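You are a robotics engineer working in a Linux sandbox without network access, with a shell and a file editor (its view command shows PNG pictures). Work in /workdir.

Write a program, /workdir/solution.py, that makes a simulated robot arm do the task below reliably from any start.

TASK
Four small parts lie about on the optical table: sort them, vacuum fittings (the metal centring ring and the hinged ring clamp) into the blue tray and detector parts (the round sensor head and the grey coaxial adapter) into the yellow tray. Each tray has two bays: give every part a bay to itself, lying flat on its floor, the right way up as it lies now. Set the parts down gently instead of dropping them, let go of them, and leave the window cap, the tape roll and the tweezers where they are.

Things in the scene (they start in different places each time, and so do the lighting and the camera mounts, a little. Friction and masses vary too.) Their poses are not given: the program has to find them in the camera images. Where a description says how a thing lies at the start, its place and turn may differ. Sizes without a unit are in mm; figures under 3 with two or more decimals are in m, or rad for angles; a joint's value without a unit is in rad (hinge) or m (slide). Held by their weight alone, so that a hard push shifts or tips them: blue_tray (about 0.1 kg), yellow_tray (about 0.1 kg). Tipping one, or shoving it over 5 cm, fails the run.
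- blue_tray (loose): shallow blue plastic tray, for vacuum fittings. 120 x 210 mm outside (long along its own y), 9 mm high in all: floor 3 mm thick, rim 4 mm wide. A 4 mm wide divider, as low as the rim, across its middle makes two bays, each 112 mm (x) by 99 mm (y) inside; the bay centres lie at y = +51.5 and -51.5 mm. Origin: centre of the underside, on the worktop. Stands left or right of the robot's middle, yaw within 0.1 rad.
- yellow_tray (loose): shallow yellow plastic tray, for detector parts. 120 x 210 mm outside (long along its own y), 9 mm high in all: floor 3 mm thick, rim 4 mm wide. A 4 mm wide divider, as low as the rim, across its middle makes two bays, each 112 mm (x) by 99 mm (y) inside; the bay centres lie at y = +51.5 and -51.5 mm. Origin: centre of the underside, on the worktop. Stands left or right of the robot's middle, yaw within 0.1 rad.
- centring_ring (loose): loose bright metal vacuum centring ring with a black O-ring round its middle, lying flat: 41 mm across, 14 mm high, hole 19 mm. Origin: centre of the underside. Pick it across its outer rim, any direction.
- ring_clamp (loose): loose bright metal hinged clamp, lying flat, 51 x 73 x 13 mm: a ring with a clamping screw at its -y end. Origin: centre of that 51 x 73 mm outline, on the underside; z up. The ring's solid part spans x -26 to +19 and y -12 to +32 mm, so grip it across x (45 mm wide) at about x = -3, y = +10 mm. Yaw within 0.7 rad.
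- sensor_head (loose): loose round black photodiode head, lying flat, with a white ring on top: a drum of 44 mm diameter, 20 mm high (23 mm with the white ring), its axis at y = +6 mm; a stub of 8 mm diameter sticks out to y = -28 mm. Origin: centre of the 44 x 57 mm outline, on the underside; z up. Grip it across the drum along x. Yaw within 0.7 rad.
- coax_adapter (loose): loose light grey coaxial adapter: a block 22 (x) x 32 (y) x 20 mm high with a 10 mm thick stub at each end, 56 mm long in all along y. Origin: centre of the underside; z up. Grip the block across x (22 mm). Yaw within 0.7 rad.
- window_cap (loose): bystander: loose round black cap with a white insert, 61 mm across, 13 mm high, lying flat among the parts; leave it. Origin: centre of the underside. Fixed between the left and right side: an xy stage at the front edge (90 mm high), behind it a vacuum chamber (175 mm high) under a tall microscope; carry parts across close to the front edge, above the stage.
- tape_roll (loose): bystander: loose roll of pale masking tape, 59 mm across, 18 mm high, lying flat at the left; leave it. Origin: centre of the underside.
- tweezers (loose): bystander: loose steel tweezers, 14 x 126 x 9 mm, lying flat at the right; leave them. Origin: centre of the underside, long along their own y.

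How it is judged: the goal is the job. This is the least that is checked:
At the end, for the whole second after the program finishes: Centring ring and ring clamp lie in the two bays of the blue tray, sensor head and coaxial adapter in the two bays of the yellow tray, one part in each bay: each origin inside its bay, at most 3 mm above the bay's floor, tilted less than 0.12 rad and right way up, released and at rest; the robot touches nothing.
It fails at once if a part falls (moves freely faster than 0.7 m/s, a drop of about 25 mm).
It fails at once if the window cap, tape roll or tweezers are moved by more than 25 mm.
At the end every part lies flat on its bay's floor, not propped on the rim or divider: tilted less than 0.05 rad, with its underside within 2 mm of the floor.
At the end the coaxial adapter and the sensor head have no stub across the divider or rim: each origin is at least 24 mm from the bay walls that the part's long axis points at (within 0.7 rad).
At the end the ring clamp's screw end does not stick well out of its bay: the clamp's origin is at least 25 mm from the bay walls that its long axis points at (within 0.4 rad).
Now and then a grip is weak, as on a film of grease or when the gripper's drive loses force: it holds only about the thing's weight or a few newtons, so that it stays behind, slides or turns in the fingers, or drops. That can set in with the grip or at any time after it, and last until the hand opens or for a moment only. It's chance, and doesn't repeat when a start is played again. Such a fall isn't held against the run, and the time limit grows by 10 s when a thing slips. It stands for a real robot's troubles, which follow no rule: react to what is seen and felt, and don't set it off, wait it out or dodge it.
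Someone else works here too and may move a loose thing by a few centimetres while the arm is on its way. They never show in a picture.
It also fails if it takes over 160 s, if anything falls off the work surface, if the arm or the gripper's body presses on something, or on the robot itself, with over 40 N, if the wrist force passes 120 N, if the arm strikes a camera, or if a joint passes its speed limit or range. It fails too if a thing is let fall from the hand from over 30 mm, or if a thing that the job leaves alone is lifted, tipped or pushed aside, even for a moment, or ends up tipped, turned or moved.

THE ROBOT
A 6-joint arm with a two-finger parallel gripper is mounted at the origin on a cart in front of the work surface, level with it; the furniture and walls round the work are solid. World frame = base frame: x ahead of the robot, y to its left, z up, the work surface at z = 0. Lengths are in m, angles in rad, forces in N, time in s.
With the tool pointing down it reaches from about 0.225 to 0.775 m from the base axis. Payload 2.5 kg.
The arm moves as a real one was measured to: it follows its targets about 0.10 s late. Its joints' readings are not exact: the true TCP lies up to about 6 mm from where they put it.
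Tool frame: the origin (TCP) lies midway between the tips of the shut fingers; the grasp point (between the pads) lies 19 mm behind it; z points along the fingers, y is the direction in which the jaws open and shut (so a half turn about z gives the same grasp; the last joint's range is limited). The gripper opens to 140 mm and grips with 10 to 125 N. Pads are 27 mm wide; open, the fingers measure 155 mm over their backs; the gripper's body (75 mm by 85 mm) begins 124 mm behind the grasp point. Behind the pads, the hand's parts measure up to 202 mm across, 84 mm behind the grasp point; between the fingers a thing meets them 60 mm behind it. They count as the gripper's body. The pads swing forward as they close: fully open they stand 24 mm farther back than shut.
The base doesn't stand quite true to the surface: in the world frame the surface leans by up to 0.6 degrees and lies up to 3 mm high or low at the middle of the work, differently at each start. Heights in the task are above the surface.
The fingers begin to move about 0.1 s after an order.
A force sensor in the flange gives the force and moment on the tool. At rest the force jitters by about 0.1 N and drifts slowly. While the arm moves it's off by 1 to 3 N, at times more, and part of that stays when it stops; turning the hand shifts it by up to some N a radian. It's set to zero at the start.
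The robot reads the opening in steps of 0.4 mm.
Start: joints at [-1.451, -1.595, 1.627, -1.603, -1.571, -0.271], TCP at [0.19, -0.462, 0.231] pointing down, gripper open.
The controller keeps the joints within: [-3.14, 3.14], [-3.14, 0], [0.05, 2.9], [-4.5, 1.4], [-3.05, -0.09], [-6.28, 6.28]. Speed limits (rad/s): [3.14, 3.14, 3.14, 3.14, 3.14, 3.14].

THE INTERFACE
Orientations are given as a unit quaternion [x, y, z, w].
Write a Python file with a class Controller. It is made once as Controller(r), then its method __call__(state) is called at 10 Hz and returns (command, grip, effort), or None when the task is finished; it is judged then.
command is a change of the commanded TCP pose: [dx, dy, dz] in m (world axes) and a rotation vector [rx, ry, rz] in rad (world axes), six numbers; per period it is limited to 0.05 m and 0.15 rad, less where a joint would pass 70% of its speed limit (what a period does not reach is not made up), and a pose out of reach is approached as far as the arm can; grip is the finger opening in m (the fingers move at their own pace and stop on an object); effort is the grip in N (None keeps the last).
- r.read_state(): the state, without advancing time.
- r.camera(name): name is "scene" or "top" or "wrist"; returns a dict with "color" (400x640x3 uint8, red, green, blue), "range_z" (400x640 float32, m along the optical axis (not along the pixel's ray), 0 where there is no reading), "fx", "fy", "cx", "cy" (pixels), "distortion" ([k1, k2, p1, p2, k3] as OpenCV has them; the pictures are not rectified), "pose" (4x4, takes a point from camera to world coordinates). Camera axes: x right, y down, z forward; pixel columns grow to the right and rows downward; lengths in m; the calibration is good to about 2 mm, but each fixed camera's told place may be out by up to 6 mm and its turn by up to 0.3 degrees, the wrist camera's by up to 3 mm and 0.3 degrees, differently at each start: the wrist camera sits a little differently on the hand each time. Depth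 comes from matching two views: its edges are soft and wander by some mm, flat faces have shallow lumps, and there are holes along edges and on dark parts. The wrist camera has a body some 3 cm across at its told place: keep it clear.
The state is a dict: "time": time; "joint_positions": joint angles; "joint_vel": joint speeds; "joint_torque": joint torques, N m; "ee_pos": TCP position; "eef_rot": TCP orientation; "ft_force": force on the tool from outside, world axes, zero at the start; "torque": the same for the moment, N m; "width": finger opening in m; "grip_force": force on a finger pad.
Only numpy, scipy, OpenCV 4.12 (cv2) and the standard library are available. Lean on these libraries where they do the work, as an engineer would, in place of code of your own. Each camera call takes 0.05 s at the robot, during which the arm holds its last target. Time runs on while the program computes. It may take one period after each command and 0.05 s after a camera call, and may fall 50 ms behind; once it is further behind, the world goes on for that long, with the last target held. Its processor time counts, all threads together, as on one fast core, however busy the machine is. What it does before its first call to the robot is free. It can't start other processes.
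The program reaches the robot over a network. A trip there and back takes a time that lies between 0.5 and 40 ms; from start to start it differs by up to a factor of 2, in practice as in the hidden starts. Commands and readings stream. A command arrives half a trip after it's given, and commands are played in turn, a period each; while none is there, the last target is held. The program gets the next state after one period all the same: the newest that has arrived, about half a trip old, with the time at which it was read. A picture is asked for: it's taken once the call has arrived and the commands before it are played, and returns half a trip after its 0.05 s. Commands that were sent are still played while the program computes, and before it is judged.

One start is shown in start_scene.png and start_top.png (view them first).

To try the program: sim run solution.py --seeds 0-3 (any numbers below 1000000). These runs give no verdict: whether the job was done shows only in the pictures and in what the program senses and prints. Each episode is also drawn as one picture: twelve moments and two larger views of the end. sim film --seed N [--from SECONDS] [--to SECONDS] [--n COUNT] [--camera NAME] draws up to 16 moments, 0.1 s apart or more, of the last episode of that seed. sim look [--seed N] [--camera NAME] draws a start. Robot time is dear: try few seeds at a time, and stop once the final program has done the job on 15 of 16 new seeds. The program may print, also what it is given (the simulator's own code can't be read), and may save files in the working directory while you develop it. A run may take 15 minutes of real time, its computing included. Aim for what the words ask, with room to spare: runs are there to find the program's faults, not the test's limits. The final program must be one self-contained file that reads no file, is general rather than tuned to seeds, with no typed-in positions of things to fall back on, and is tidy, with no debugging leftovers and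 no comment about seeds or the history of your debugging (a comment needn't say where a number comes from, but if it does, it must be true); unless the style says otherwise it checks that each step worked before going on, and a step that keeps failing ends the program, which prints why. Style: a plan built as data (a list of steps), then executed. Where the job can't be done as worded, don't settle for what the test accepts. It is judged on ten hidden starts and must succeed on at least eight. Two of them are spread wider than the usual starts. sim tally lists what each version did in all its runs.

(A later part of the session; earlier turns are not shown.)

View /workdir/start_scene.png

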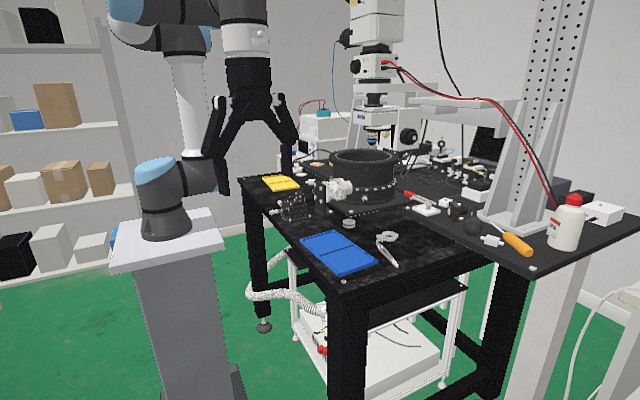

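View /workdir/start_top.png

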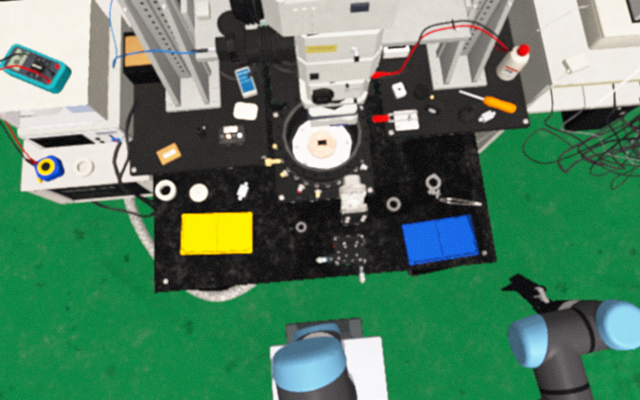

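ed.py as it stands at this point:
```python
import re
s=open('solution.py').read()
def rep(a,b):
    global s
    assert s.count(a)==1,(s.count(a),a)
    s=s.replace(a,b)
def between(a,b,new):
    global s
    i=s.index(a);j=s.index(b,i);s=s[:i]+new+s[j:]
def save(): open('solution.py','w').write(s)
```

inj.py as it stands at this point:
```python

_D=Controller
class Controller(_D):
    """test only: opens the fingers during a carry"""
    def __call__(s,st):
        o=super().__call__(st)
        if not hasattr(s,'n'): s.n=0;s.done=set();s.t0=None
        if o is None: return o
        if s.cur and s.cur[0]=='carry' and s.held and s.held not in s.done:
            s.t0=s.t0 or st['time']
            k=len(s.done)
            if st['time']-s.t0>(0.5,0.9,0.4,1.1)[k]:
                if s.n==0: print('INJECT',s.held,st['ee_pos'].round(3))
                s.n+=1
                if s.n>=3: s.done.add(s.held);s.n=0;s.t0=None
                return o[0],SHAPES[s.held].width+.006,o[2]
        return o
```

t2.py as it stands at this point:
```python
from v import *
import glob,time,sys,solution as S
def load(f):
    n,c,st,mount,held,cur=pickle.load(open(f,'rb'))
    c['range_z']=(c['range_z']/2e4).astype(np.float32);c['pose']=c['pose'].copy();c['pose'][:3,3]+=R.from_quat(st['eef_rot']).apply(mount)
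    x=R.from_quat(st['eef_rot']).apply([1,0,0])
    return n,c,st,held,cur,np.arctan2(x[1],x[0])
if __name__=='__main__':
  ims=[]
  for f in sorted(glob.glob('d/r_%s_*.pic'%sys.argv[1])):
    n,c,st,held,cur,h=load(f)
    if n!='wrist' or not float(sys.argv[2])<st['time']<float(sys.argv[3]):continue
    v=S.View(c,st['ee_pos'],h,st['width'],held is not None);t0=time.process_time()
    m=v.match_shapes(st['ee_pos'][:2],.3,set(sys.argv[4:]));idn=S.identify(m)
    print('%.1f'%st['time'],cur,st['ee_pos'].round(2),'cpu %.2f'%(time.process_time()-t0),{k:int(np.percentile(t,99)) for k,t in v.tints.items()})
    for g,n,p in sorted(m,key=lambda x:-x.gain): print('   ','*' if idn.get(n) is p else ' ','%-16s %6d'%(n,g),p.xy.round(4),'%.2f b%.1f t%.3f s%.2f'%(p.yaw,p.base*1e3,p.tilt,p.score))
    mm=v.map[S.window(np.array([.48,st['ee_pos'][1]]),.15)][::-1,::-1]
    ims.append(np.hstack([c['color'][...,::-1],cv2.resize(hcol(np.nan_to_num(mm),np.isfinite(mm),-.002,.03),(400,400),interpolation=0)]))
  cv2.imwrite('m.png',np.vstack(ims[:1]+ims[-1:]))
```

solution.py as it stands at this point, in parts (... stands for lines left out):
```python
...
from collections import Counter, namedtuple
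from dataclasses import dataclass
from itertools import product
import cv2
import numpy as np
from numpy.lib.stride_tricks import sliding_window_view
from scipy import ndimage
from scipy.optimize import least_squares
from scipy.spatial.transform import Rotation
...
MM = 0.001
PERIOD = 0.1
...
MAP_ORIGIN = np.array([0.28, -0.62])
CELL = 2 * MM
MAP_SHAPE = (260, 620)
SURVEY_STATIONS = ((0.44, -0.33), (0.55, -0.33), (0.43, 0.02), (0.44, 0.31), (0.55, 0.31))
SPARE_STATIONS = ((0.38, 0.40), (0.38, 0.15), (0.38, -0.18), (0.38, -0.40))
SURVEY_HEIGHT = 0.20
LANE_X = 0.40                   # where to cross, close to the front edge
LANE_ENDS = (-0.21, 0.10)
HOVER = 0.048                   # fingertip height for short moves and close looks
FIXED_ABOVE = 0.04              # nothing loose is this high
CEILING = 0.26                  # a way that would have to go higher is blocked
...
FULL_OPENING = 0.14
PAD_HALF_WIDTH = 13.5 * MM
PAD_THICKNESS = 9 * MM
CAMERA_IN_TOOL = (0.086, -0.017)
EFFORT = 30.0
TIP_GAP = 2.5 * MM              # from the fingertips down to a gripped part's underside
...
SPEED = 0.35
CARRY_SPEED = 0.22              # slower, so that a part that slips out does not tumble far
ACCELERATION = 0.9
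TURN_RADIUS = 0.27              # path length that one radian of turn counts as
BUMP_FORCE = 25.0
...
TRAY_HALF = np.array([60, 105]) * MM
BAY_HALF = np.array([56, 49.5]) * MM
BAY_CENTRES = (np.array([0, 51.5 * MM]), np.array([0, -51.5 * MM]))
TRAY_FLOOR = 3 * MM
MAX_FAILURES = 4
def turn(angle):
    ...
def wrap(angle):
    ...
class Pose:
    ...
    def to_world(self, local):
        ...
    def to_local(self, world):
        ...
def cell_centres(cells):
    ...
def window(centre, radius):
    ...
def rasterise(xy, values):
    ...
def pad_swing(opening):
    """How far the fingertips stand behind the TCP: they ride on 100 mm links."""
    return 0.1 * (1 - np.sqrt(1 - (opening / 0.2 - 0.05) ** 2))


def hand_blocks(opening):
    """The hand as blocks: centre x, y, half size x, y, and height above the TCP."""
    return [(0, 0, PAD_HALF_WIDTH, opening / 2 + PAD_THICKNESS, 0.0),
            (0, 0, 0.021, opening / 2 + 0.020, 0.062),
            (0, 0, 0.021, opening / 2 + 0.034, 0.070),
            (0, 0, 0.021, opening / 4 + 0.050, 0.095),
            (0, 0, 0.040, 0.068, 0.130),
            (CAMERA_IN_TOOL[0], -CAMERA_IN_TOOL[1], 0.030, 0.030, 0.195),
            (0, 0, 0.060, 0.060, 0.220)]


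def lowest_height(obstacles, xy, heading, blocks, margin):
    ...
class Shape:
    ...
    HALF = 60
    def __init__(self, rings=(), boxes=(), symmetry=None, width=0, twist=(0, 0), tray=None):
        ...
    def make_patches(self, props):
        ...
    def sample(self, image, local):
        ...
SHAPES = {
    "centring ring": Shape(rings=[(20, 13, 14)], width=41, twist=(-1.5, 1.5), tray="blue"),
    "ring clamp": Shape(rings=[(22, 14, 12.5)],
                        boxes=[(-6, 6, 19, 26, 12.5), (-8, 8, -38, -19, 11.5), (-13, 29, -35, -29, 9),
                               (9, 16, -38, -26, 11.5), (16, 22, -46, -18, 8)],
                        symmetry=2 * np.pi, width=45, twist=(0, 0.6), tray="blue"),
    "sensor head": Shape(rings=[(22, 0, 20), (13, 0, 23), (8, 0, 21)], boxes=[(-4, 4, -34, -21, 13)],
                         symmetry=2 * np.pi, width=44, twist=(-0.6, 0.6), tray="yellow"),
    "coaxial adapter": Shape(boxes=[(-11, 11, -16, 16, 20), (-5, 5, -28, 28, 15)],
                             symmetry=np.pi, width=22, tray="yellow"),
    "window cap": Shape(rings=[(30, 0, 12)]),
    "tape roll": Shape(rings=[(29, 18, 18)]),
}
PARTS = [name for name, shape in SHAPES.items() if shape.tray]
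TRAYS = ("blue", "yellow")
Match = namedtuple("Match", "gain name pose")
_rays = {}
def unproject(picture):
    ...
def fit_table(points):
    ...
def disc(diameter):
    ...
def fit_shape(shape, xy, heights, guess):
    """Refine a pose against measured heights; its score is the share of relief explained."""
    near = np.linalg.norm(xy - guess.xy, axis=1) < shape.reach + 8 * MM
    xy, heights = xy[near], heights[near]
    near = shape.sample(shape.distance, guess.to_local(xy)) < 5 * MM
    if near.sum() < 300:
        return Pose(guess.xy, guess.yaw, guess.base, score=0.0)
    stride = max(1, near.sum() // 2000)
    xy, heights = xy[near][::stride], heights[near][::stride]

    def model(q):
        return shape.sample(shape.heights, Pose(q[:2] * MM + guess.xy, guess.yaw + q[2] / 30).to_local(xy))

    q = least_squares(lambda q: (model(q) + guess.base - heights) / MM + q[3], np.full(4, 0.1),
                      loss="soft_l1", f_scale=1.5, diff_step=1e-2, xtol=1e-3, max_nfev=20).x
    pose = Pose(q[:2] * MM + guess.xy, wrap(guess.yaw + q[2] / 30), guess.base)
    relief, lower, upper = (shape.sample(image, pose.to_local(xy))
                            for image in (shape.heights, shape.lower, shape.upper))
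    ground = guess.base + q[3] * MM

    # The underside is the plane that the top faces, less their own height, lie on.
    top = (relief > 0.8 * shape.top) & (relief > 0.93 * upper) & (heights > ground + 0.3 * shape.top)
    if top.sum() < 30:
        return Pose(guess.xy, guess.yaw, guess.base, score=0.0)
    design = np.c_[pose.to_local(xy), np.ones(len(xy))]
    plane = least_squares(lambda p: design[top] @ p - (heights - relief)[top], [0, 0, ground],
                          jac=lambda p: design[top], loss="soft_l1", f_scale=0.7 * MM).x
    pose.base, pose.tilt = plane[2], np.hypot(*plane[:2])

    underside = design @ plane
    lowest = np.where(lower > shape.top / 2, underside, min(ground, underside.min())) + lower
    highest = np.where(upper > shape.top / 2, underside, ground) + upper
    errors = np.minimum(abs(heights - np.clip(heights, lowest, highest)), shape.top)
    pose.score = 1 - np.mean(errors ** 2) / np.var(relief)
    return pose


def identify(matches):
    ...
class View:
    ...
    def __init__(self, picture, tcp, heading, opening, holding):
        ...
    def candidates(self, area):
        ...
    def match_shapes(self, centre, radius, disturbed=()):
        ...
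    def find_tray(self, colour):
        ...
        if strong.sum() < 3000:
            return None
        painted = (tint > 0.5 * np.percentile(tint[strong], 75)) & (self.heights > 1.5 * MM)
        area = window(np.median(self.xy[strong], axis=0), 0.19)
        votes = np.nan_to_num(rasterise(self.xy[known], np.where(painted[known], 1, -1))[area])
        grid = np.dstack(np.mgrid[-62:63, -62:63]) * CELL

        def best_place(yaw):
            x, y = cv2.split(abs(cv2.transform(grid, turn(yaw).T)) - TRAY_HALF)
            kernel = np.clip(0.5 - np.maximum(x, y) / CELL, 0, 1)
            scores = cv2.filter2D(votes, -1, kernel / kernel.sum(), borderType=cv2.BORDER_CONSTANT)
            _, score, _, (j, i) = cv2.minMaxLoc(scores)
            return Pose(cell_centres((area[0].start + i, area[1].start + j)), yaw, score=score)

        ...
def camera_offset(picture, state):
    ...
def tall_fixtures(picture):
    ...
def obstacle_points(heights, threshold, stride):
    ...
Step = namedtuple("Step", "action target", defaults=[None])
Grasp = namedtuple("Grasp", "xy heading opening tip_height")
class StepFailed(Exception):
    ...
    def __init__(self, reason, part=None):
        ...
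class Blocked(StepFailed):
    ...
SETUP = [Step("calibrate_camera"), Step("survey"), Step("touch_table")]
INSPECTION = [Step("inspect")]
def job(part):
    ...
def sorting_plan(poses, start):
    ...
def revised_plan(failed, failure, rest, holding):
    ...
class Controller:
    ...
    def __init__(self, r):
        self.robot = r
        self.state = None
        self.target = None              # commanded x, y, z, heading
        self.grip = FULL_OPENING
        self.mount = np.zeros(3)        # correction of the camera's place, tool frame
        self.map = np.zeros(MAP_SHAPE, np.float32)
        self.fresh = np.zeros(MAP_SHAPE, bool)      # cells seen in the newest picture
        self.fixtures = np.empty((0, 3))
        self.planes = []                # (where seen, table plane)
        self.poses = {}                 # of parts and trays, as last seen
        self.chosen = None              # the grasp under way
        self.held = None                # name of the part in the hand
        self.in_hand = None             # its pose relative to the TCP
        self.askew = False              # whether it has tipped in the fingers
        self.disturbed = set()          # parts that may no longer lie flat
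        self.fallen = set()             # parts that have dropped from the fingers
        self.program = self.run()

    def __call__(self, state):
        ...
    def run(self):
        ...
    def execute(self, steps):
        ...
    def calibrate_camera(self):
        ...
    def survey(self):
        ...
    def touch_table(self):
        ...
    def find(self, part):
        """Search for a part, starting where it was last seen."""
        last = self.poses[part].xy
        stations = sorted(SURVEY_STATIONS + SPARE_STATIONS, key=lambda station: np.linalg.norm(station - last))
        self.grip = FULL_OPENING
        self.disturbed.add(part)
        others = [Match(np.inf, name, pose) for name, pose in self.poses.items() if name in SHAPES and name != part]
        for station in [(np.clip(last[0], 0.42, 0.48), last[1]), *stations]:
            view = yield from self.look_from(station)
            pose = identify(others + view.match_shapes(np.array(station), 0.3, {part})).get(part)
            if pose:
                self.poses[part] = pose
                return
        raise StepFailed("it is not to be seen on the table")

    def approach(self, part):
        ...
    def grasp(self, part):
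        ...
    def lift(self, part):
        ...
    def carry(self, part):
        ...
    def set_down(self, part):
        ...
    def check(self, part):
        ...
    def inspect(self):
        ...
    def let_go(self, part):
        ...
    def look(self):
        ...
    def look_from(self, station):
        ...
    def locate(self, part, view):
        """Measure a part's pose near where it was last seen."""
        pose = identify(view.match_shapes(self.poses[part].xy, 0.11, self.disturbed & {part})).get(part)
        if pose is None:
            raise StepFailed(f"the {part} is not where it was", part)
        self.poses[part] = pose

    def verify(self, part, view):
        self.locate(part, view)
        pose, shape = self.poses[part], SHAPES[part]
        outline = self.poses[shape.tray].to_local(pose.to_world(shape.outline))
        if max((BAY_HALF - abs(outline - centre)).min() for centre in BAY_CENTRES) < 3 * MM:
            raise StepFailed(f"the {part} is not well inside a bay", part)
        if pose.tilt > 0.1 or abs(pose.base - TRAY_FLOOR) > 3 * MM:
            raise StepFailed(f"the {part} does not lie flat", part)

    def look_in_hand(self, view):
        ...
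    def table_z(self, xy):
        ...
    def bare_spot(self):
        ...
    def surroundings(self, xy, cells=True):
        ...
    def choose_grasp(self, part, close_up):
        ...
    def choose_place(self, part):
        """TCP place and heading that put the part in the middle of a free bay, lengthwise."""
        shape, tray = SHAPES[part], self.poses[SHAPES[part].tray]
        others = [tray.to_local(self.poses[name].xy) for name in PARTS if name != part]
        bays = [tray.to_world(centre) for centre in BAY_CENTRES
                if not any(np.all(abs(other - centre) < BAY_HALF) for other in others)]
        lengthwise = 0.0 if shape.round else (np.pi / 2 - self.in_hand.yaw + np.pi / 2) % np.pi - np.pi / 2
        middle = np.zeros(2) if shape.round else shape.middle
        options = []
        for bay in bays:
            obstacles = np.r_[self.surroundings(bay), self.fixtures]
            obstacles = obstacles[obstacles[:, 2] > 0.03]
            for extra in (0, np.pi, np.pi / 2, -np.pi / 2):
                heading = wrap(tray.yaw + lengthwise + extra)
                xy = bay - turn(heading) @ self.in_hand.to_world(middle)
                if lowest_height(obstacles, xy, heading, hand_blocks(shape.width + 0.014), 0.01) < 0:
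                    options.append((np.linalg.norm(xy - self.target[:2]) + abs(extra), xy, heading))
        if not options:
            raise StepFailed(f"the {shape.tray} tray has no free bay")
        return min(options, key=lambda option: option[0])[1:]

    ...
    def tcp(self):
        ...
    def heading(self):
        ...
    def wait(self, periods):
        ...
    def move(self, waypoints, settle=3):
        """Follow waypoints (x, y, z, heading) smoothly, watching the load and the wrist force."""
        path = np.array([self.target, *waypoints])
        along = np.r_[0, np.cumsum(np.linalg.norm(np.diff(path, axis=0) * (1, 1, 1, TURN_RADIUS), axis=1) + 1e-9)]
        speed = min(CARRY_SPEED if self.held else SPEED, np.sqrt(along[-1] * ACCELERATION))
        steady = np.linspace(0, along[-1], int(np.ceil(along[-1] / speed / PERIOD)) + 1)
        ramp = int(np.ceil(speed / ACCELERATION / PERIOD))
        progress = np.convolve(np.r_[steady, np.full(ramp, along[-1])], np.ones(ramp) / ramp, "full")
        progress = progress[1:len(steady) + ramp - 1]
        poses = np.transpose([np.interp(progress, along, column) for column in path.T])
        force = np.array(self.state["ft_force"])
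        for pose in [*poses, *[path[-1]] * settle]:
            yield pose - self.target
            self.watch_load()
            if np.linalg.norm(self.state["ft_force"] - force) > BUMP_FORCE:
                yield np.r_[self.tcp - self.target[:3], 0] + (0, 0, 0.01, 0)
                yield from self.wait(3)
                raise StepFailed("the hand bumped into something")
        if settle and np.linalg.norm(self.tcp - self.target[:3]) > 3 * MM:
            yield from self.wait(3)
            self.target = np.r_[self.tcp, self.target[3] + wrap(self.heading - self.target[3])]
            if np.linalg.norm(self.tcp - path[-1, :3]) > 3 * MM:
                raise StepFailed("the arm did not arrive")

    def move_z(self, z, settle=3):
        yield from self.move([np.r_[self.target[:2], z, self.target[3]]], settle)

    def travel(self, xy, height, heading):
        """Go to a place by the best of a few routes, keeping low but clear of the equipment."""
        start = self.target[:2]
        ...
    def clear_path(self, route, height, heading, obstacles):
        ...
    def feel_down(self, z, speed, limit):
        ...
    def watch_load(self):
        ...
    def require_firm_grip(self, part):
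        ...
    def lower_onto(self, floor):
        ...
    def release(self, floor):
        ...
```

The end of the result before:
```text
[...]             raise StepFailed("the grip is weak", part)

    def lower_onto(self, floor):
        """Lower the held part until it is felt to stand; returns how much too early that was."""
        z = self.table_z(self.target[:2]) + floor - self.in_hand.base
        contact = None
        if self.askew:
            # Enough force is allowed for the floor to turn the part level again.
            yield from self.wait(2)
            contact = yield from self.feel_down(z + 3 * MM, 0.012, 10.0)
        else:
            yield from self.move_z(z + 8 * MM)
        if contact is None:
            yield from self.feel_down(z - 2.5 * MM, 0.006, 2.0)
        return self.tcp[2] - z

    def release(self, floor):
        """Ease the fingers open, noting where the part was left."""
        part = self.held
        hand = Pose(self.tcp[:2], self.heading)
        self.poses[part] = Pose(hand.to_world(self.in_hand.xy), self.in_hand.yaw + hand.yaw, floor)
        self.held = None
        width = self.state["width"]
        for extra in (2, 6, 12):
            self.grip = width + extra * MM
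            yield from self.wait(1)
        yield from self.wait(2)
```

```bash
cd /workdir; cat > e9.py <<'E'
from ed import *
rep('''        self.grip = FULL_OPENING
        self.disturbed.add(part)
''','''        yield from self.move_z(max(self.target[2], 0.11), settle=0)
        self.grip = FULL_OPENING
        self.disturbed.add(part)
''')
between("        if settle and np.linalg.norm(self.tcp - self.target[:3])","    def move_z",'''        if settle and np.linalg.norm(self.tcp - self.target[:3]) > 1.5 * MM:
            # The controller has cut a command short: carry on from where the arm really is.
            yield from self.wait(3)
            self.target = np.r_[self.tcp, self.target[3] + wrap(self.heading - self.target[3])]
            if np.linalg.norm(self.tcp - path[-1, :3]) > 3 * MM:
                raise StepFailed("the arm did not arrive")

''')
rep("(np.pi / 2 - self.in_hand.yaw + np.pi / 2) % np.pi - np.pi / 2","(-self.in_hand.yaw) % np.pi - np.pi / 2")
rep('"""How far the fingertips stand behind the TCP: they ride on 100 mm links."""','"""How far the fingertips stand behind the TCP: an arc that reaches 24 mm when fully open."""')
rep('"""The hand as blocks: centre x, y, half size x, y, and height above the TCP."""','''"""The hand as blocks: centre x, y, half size x, y, and height above the TCP.

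    In turn: the fingers, three stages of their links, the body, the camera and the wrist.
    """''')
rep("its score is the share of relief explained.","its score falls from 1 as the misfit grows.")
rep('''    def verify(self, part, view):
''','''    def verify(self, part, view):
        """Require that the part lies flat on a bay's floor, clear of its walls."""
''')
rep("            pose = identify(others + view","            pose = identify(others + view") 
rep('''        def best_place(yaw):''','''        def best_place(yaw):''')
save()
E
python3 e9.py; sed -i 's/(0.5,0.9,0.4,1.1)/(0.9,0.7,0.5,1.2)/' inj.py; rm d/r_*; cat solution.py devtail.py inj.py > dev.py; time sim run dev.py --seeds 7-9 | grep -v "^       [a-z]* *[a-z]*("
```

```text
seed 7: ran (89.36 s, 1.48 s of it while the program computed)
  peaks (forces smoothed over 0.04 s; joint_speed as a share of its limit): {'wrist_N': 19.44, 'joint_speed': 0.4}
  printed:
    0.1 calibrate_camera 
    8.0 survey 
    12.4 touch_table [-1.7  1.3  2.3]
    14.2 approach coaxial adapter (0.6116 0.3183) y0.17 b-0.2 t0.014 s1.00 h-1.40 o40 tip3.6
    17.3 grasp coaxial adapter w20.4 f30.9
    17.9 lift coaxial adapter (0.0007 0.0004) y1.56 b-4.0 t0.000 s1.00 askew False fit b-0.2 t0.008 s1.00
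    INJECT coaxial adapter [0.571 0.316 0.049]
    19.5 s: carry coaxial adapter: it has dropped from the fingers
    20.0 let_go coaxial adapter 
    21.6 find coaxial adapter (0.5467 0.3052) y0.09 b-0.4 t0.048 s0.97 in tray [71.2 40.6]
    23.7 approach coaxial adapter (0.5485 0.3036) y0.13 b-0.2 t0.022 s0.98 h-1.44 o40 tip10.1
    26.3 grasp coaxial adapter w20.0 f31.1
    26.9 lift coaxial adapter (0.0005 0.0009) y1.53 b-10.4 t0.000 s1.00 askew False fit b-0.2 t0.011 s1.00
    29.6 carry coaxial adapter (0.0006 0.0004) y1.53 b-10.4 t0.000 s1.00 askew False fit b-0.3 t0.014 s1.00
    32.8 set_down coaxial adapter 
    33.6 check coaxial adapter (0.4745 0.3080) y1.68 b2.7 t0.026 s1.00 in tray [-0.4 51.2]
    36.6 approach sensor head (0.4303 0.0308) y-2.00 b-0.0 t0.005 s1.00 h-0.42 o62 tip2.5
    39.7 grasp sensor head w42.0 f29.2
    40.3 lift sensor head (0.0001 0.0002) y-1.55 b-4.0 t0.000 s1.00 askew False fit b-0.3 t0.010 s1.00
    INJECT sensor head [0.449 0.087 0.046]
    41.6 s: carry sensor head: it has dropped from the fingers
    42.1 let_go sensor head 
    43.6 find sensor head (0.4535 0.1309) y1.64 b-0.1 t0.012 s0.95 in tray [ -35.5 -123.7]
    46.7 approach sensor head (0.4529 0.1313) y-0.24 b-0.1 t0.007 s0.96 h1.33 o62 tip15.3
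    49.0 grasp sensor head w40.4 f29.1
    49.6 lift sensor head (0.0001 0.0001) y-1.86 b-16.8 t0.000 s1.00 askew False fit b-0.3 t0.005 s1.00
    51.4 carry sensor head (0.0005 -0.0001) y-1.83 b-16.8 t0.000 s1.00 askew False fit b-0.3 t0.005 s1.00
    54.5 set_down sensor head 
    55.3 check sensor head (0.4857 0.2097) y-2.69 b3.0 t0.011 s1.00 in tray [  4.5 -51.8]
    57.7 approach centring ring (0.4565 -0.2134) y0.01 b-0.0 t0.001 s1.00 h0.49 o59 tip2.5
    60.9 grasp centring ring w39.3 f11.4
    61.5 lift centring ring (0.0004 0.0002) y-0.48 b-3.8 t0.000 s1.00 askew False fit b0.2 t0.010 s0.99
    INJECT centring ring [ 0.457 -0.235  0.044]
    62.7 s: carry centring ring: it has dropped from the fingers
    63.2 let_go centring ring 
    64.7 find centring ring (0.4482 -0.2526) y0.05 b4.6 t0.291 s1.00 in tray [-11.7 122. ]
    65.9 approach centring ring (0.4497 -0.2524) y-0.16 b5.3 t0.291 s1.00 h-0.00 o59 tip9.6
    68.7 grasp centring ring w37.4 f28.4
       askew  fit b-0.6 t0.284 s0.99
    69.3 lift centring ring (0.0000 0.0000) y-0.16 b-5.5 t0.000 s1.00 askew True fit b-0.6 t0.284 s0.99
       askew  fit b-0.6 t0.291 s1.00
    70.4 carry centring ring (0.0000 0.0000) y-0.16 b-5.5 t0.000 s1.00 askew True fit b-0.6 t0.291 s1.00
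    75.5 set_down centring ring 
    76.2 check centring ring (0.4583 -0.3247) y0.10 b2.9 t0.010 s1.00 in tray [-0.7 50.3]
    78.3 approach ring clamp (0.6295 -0.3036) y-0.14 b-0.9 t0.014 s0.97 h1.43 o63 tip2.5
    81.2 grasp ring clamp w41.6 f29.8
    81.8 lift ring clamp (-0.0003 -0.0002) y-1.55 b-4.9 t0.000 s1.00 askew False fit b-0.1 t0.037 s0.99
    INJECT ring clamp [ 0.56  -0.354  0.042]
    83.7 s: carry ring clamp: it has dropped from the fingers
    84.2 let_go ring clamp 
    85.7 find ring clamp (0.5368 -0.3669) y-0.97 b-1.2 t0.021 s0.95 in tray [79.4 11.3]
    85.7 s: approach ring clamp: there is no room for the fingers
    86.5 find ring clamp (0.5383 -0.3668) y-0.97 b-1.2 t0.021 s0.95 in tray [80.9 11.4]
    86.5 s: approach ring clamp: there is no room for the fingers
    87.2 find ring clamp (0.5384 -0.3671) y-0.98 b-1.2 t0.016 s0.93 in tray [81.1 11.1]
    87.2 s: approach ring clamp: there is no room for the fingers
    87.9 find ring clamp (0.5383 -0.3671) y-0.98 b-1.2 t0.023 s0.95 in tray [80.9 11.2]
    87.9 s: approach ring clamp: there is no room for the fingers
    Giving up: 'approach ring clamp' failed 4 times, last because there is no room for the fingers.
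    saved 17767_1664
seed 8: ran (88.68 s, 1.48 s of it while the program computed)
  peaks (forces smoothed over 0.04 s; joint_speed as a share of its limit): {'wrist_N': 14.59, 'joint_speed': 0.43}; upsets: ['centring_ring was moved 16 mm at 31.9 s']
  printed:
    0.1 calibrate_camera 
    8.1 survey 
    12.4 touch_table [-0.8  1.4  2. ]
    13.8 approach ring clamp (0.6082 0.3431) y0.61 b-0.8 t0.014 s0.97 h-0.96 o63 tip2.5
    16.8 grasp ring clamp w41.6 f29.9
    17.4 lift ring clamp (0.0006 -0.0001) y1.58 b-4.9 t0.000 s1.00 askew False fit b-0.3 t0.020 s0.98
    INJECT ring clamp [0.548 0.322 0.044]
    19.0 s: carry ring clamp: it has dropped from the fingers
    19.5 let_go ring clamp 
    21.0 find ring clamp (0.5642 0.2949) y-1.91 b-1.2 t0.016 s0.93 in tray [101.  -56.4]
    22.4 approach ring clamp (0.5654 0.2935) y-1.96 b-1.1 t0.036 s0.88 h-0.39 o63 tip2.5
    25.3 grasp ring clamp w41.6 f29.9
    25.9 lift ring clamp (0.0006 0.0005) y-1.23 b-5.2 t0.000 s1.00 askew False fit b0.1 t0.010 s0.89
    27.1 carry ring clamp (0.0008 0.0005) y-1.25 b-5.2 t0.000 s1.00 askew False fit b0.1 t0.020 s0.94
    30.4 set_down ring clamp 
    31.2 check ring clamp (0.4711 0.2977) y-1.78 b2.0 t0.021 s0.93 in tray [  9.3 -46. ]
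    33.1 approach sensor head (0.4802 0.1627) y-0.50 b-0.0 t0.010 s1.00 h1.07 o62 tip2.5
    36.1 grasp sensor head w42.0 f29.5
    36.7 lift sensor head (0.0001 0.0002) y-1.55 b-4.0 t0.000 s1.00 askew False fit b-0.3 t0.004 s1.00
    INJECT sensor head [0.424 0.118 0.045]
    38.1 s: carry sensor head: it has dropped from the fingers
    38.6 let_go sensor head 
    40.1 find sensor head (0.3762 0.0995) y-1.04 b-0.0 t0.008 s1.00 in tray [-108.8  480.5]
    41.6 approach sensor head (0.3769 0.1000) y-0.94 b-0.1 t0.012 s1.00 h0.63 o62 tip2.5
    44.5 grasp sensor head w42.0 f29.1
    45.1 lift sensor head (0.0001 0.0004) y-1.58 b-4.0 t0.000 s1.00 askew False fit b-0.2 t0.005 s1.00
    48.3 carry sensor head (0.0006 0.0001) y-1.58 b-4.0 t0.000 s1.00 askew False fit b-0.3 t0.010 s1.00
    51.4 set_down sensor head 
    52.2 check sensor head (0.4903 -0.3314) y-1.53 b3.1 t0.012 s1.00 in tray [ 5.3 49.6]
    52.2 s: approach coaxial adapter: there is no room for the fingers
    55.8 approach centring ring (0.4622 0.0887) y0.05 b-0.0 t0.010 s1.00 h0.01 o59 tip2.5
    58.8 s: grasp centring ring: the grip is weak
    59.7 let_go centring ring 
    61.2 find centring ring (0.4620 0.0896) y0.01 b-0.6 t0.014 s1.00 in tray [ -12.2 -253.1]
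    62.4 approach centring ring (0.4624 0.0887) y0.39 b-0.1 t0.008 s1.00 h-0.00 o59 tip2.5
    65.4 grasp centring ring w37.8 f29.2
    66.0 lift centring ring (0.0002 0.0001) y0.39 b-3.8 t0.000 s1.00 askew False fit b-0.0 t0.006 s1.00
    INJECT centring ring [0.462 0.127 0.044]
    67.2 s: carry centring ring: it has dropped from the fingers
    67.7 let_go centring ring 
    69.2 find centring ring (0.4429 0.1880) y-0.06 b-0.9 t0.005 s0.99 in tray [ -25.3 -153.7]
    73.4 approach centring ring (0.4419 0.1894) y-0.02 b-0.0 t0.007 s1.00 h-0.60 o59 tip2.5
    76.4 grasp centring ring w37.8 f29.2
    77.0 lift centring ring (0.0007 -0.0001) y0.58 b-3.7 t0.000 s1.00 askew False fit b-0.1 t0.017 s1.00
    79.0 carry centring ring (0.0009 0.0003) y0.58 b-3.7 t0.000 s1.00 askew False fit b-0.1 t0.014 s1.00
    82.1 set_down centring ring 
    82.9 check centring ring (0.4572 0.3920) y-0.00 b2.9 t0.012 s1.00 in tray [ 0.4 53.1]
    86.0 find coaxial adapter (0.4587 -0.2091) y1.32 b-0.6 t0.007 s1.00 in tray [-26.3 171.9]
    86.0 s: approach coaxial adapter: there is no room for the fingers
    86.6 find coaxial adapter (0.4586 -0.2089) y1.31 b-0.5 t0.016 s1.00 in tray [-26.4 172.1]
    86.6 s: approach coaxial adapter: there is no room for the fingers
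    87.2 find coaxial adapter (0.4586 -0.2085) y1.31 b-0.6 t0.013 s1.00 in tray [-26.4 172.5]
    87.2 s: approach coaxial adapter: there is no room for the fingers
    Giving up: 'approach coaxial adapter' failed 4 times, last because there is no room for the fingers.
    saved 17768_1663
seed 9: ran (95.78 s, 2.19 s of it while the program computed)
  peaks (forces smoothed over 0.04 s; joint_speed as a share of its limit): {'wrist_N': 17.26, 'joint_speed': 0.42}; upsets: ['centring_ring was moved 22 mm at 8.8 s']
  printed:
    0.1 calibrate_camera 
    8.0 survey 
    12.2 touch_table [-1.7 -1.2  0.7]
    13.2 approach sensor head (0.6051 0.3388) y1.79 b0.0 t0.009 s1.00 h0.22 o62 tip2.5
    16.4 grasp sensor head w42.0 f29.9
    16.9 lift sensor head (0.0005 0.0006) y1.55 b-4.0 t0.000 s1.00 askew False fit b-0.1 t0.007 s1.00
    INJECT sensor head [0.494 0.354 0.043]
    18.5 s: carry sensor head: it has dropped from the fingers
    19.0 let_go sensor head 
    20.5 find sensor head (0.4503 0.3685) y1.69 b3.0 t0.017 s1.00 in tray [32.5 50.5]
    21.7 approach sensor head (0.4506 0.3676) y1.64 b3.1 t0.005 s0.99 h0.07 o58 tip6.3
    24.6 grasp sensor head w42.0 f29.6
    25.2 lift sensor head (0.0003 0.0005) y1.58 b-4.7 t0.000 s1.00 askew False fit b-0.1 t0.013 s1.00
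    26.1 carry sensor head (0.0006 0.0004) y1.58 b-4.7 t0.000 s1.00 askew False fit b-0.1 t0.009 s1.00
    29.2 set_down sensor head 
    30.0 check sensor head (0.4132 0.3638) y1.71 b3.2 t0.004 s1.00 in tray [-6.6 51.8]
    32.9 approach centring ring (0.4589 0.1415) y-0.03 b0.1 t0.007 s1.00 h0.10 o59 tip2.6
    35.9 grasp centring ring w37.8 f29.3
    36.5 lift centring ring (0.0004 0.0003) y-0.13 b-3.7 t0.000 s1.00 askew False fit b-0.0 t0.012 s0.98
    INJECT centring ring [0.45  0.065 0.053]
    37.9 s: carry centring ring: it has dropped from the fingers
    38.4 let_go centring ring 
    39.5 find centring ring (0.4374 0.0121) y0.03 b-0.9 t0.009 s1.00 in tray [ 38.4 299.4]
    41.1 approach centring ring (0.4365 0.0105) y-0.28 b-0.0 t0.002 s1.00 h0.45 o59 tip2.5
    44.2 grasp centring ring w37.8 f29.2
    44.8 lift centring ring (0.0001 0.0008) y-0.73 b-3.7 t0.000 s1.00 askew False fit b0.2 t0.008 s1.00
    47.2 carry centring ring (0.0006 0.0006) y-0.73 b-3.7 t0.000 s1.00 askew False fit b0.2 t0.007 s1.00
    50.4 set_down centring ring 
    51.2 check centring ring (0.4144 -0.2381) y0.00 b3.0 t0.005 s1.00 in tray [-0.5 51.1]
    52.5 approach ring clamp (0.5333 -0.3290) y-1.49 b-0.8 t0.019 s0.98 h0.08 o63 tip2.5
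    55.4 grasp ring clamp w41.6 f29.9
    56.0 lift ring clamp (0.0002 0.0004) y-1.57 b-4.9 t0.000 s1.00 askew False fit b0.1 t0.014 s0.98
    INJECT ring clamp [ 0.498 -0.332  0.045]
    57.2 s: carry ring clamp: it has dropped from the fingers
    57.7 let_go ring clamp 
    59.2 find ring clamp (0.4347 -0.3342) y-1.48 b1.4 t0.030 s0.98 in tray [ 12.1 -46.3]
    60.5 approach ring clamp (0.4341 -0.3354) y-1.48 b2.3 t0.020 s0.98 h0.09 o59 tip5.7
    63.5 grasp ring clamp w42.7 f15.2
    64.1 lift ring clamp (-0.0001 0.0005) y-1.55 b-5.0 t0.000 s1.00 askew False fit b0.1 t0.012 s0.98
    64.8 carry ring clamp (0.0000 0.0004) y-1.56 b-5.0 t0.000 s1.00 askew False fit b0.3 t0.011 s0.99
    68.1 set_down ring clamp 
    68.9 check ring clamp (0.4326 -0.3321) y-1.51 b2.4 t0.027 s0.97 in tray [ 12.7 -47.9]
    70.9 approach coaxial adapter (0.6411 -0.2547) y0.46 b-0.1 t0.026 s1.00 h-1.11 o40 tip3.7
    73.8 grasp coaxial adapter w20.4 f30.2
    74.4 lift coaxial adapter (-0.0001 0.0002) y1.56 b-4.0 t0.000 s1.00 askew False fit b0.1 t0.006 s1.00
    INJECT coaxial adapter [ 0.482 -0.225  0.044]
    76.3 s: carry coaxial adapter: it has dropped from the fingers
    76.8 let_go coaxial adapter 
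    78.3 find coaxial adapter (0.4311 -0.2182) y0.66 b2.6 t0.034 s0.99 in tray [ -47.  -529.1]
    80.1 approach coaxial adapter (0.4300 -0.2192) y0.75 b2.9 t0.014 s1.00 h-0.82 o40 tip19.2
    82.4 grasp coaxial adapter w19.7 f31.1
    83.0 lift coaxial adapter (-0.0004 0.0004) y1.54 b-16.4 t0.000 s1.00 askew False fit b-0.0 t0.007 s1.00
    86.4 carry coaxial adapter (-0.0004 0.0006) y1.54 b-16.4 t0.000 s1.00 askew False fit b-0.0 t0.009 s1.00
    89.4 set_down coaxial adapter 
    90.2 check coaxial adapter (0.4275 0.2657) y1.73 b3.0 t0.011 s1.00 in tray [  0.4 -51.7]
    94.1 inspect 
    All four parts lie in their bays.
    The centring ring fell on the way; which side of it is up has not been checked.
    The coaxial adapter fell on the way; which side of it is up has not been checked.
    The ring clamp fell on the way; which side of it is up has not been checked.
    The sensor head fell on the way; which side of it is up has not been checked.
    saved 17768_1665
seed 7 drawn, picture: /workdir/pics/film_15_7.png
seed 8 drawn, picture: /workdir/pics/film_15_8.png
seed 9 drawn, picture: /workdir/pics/film_15_9.png
3 run

real	4m38.623s
user	0m0.056s
sys	0m0.031s
```

```bash
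cd /workdir; cat > t3.py <<'E'
from t2 import *
def replay(id,T):
    C=S.Controller(None)
    for f in sorted(glob.glob('d/r_%s_*.pic'%id)):
        n,c,st,held,cur,h=load(f)
        if st['time']>T:break
        if n=='top':C.fixtures=S.tall_fixtures(c);continue
        if cur[0]=='calibrate_camera':continue
        class Rb:
            def camera(s_,n):return c
        C.robot=Rb();C.state=st;C.held=held;v=C.look();C.target=np.r_[st['ee_pos'],h];last=c
    C.held=None
    return C,v,last
if __name__=='__main__':
  rows=[]
  for id,T,part,cu in(('17768_1663',86.1,'coaxial adapter',0),('17767_1664',85.8,'ring clamp',0),('17768_1665',80.2,'coaxial adapter',1),('17767_1664',46.8,'sensor head',1)):
    C,v,c=replay(id,T)
    p=C.poses[part]=S.identify(v.match_shapes(C.target[:2],.2,{part}))[part]
    try:g=C.choose_grasp(part,cu);print(g)
    except S.Blocked:g=S.Grasp(p.xy,p.yaw+np.pi/2,S.SHAPES[part].width+.007,0);print('blocked')
    w=S.window(p.xy,.1);m=C.map[w];im=hcol(m,m!=0,-.002,.03);im[m>.04]=np.uint8(np.clip(m[m>.04]*2000,0,255))[:,None]
    im=cv2.resize(im,None,fx=5,fy=5,interpolation=0)
    px=lambda q:tuple(int(a) for a in(((q-S.MAP_ORIGIN)/S.CELL-(w[0].start,w[1].start))*5)[::-1])
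    for q in C.fixtures:cv2.circle(im,px(q[:2]),2,(255,0,255),-1)
    for x,y,a,b,z in S.hand_blocks(g.opening)[:5]:
        cv2.polylines(im,[np.array([px(g.xy+S.turn(g.heading)@(x+i*a,y+j*b)) for i,j in((1,1),(1,-1),(-1,-1),(-1,1))])],True,(255,255,255))
    rows.append(np.hstack([cv2.resize(im[::-1,::-1],(500,500)),cv2.resize(c['color'][...,::-1],(800,500))]))
  cv2.imwrite('m.png',np.vstack(rows))
E
python3 t3.py
```

View /workdir/m.png

```text
blocked
blocked
Grasp(xy=array([ 0.43003156, -0.21923263]), heading=np.float64(-0.8208002585605101), opening=0.04, tip_height=np.float64(0.01919848167896271))
Grasp(xy=array([0.4528792 , 0.13132786]), heading=np.float64(1.3480058289288408), opening=0.062, tip_height=np.float64(0.015283303089439869))
```

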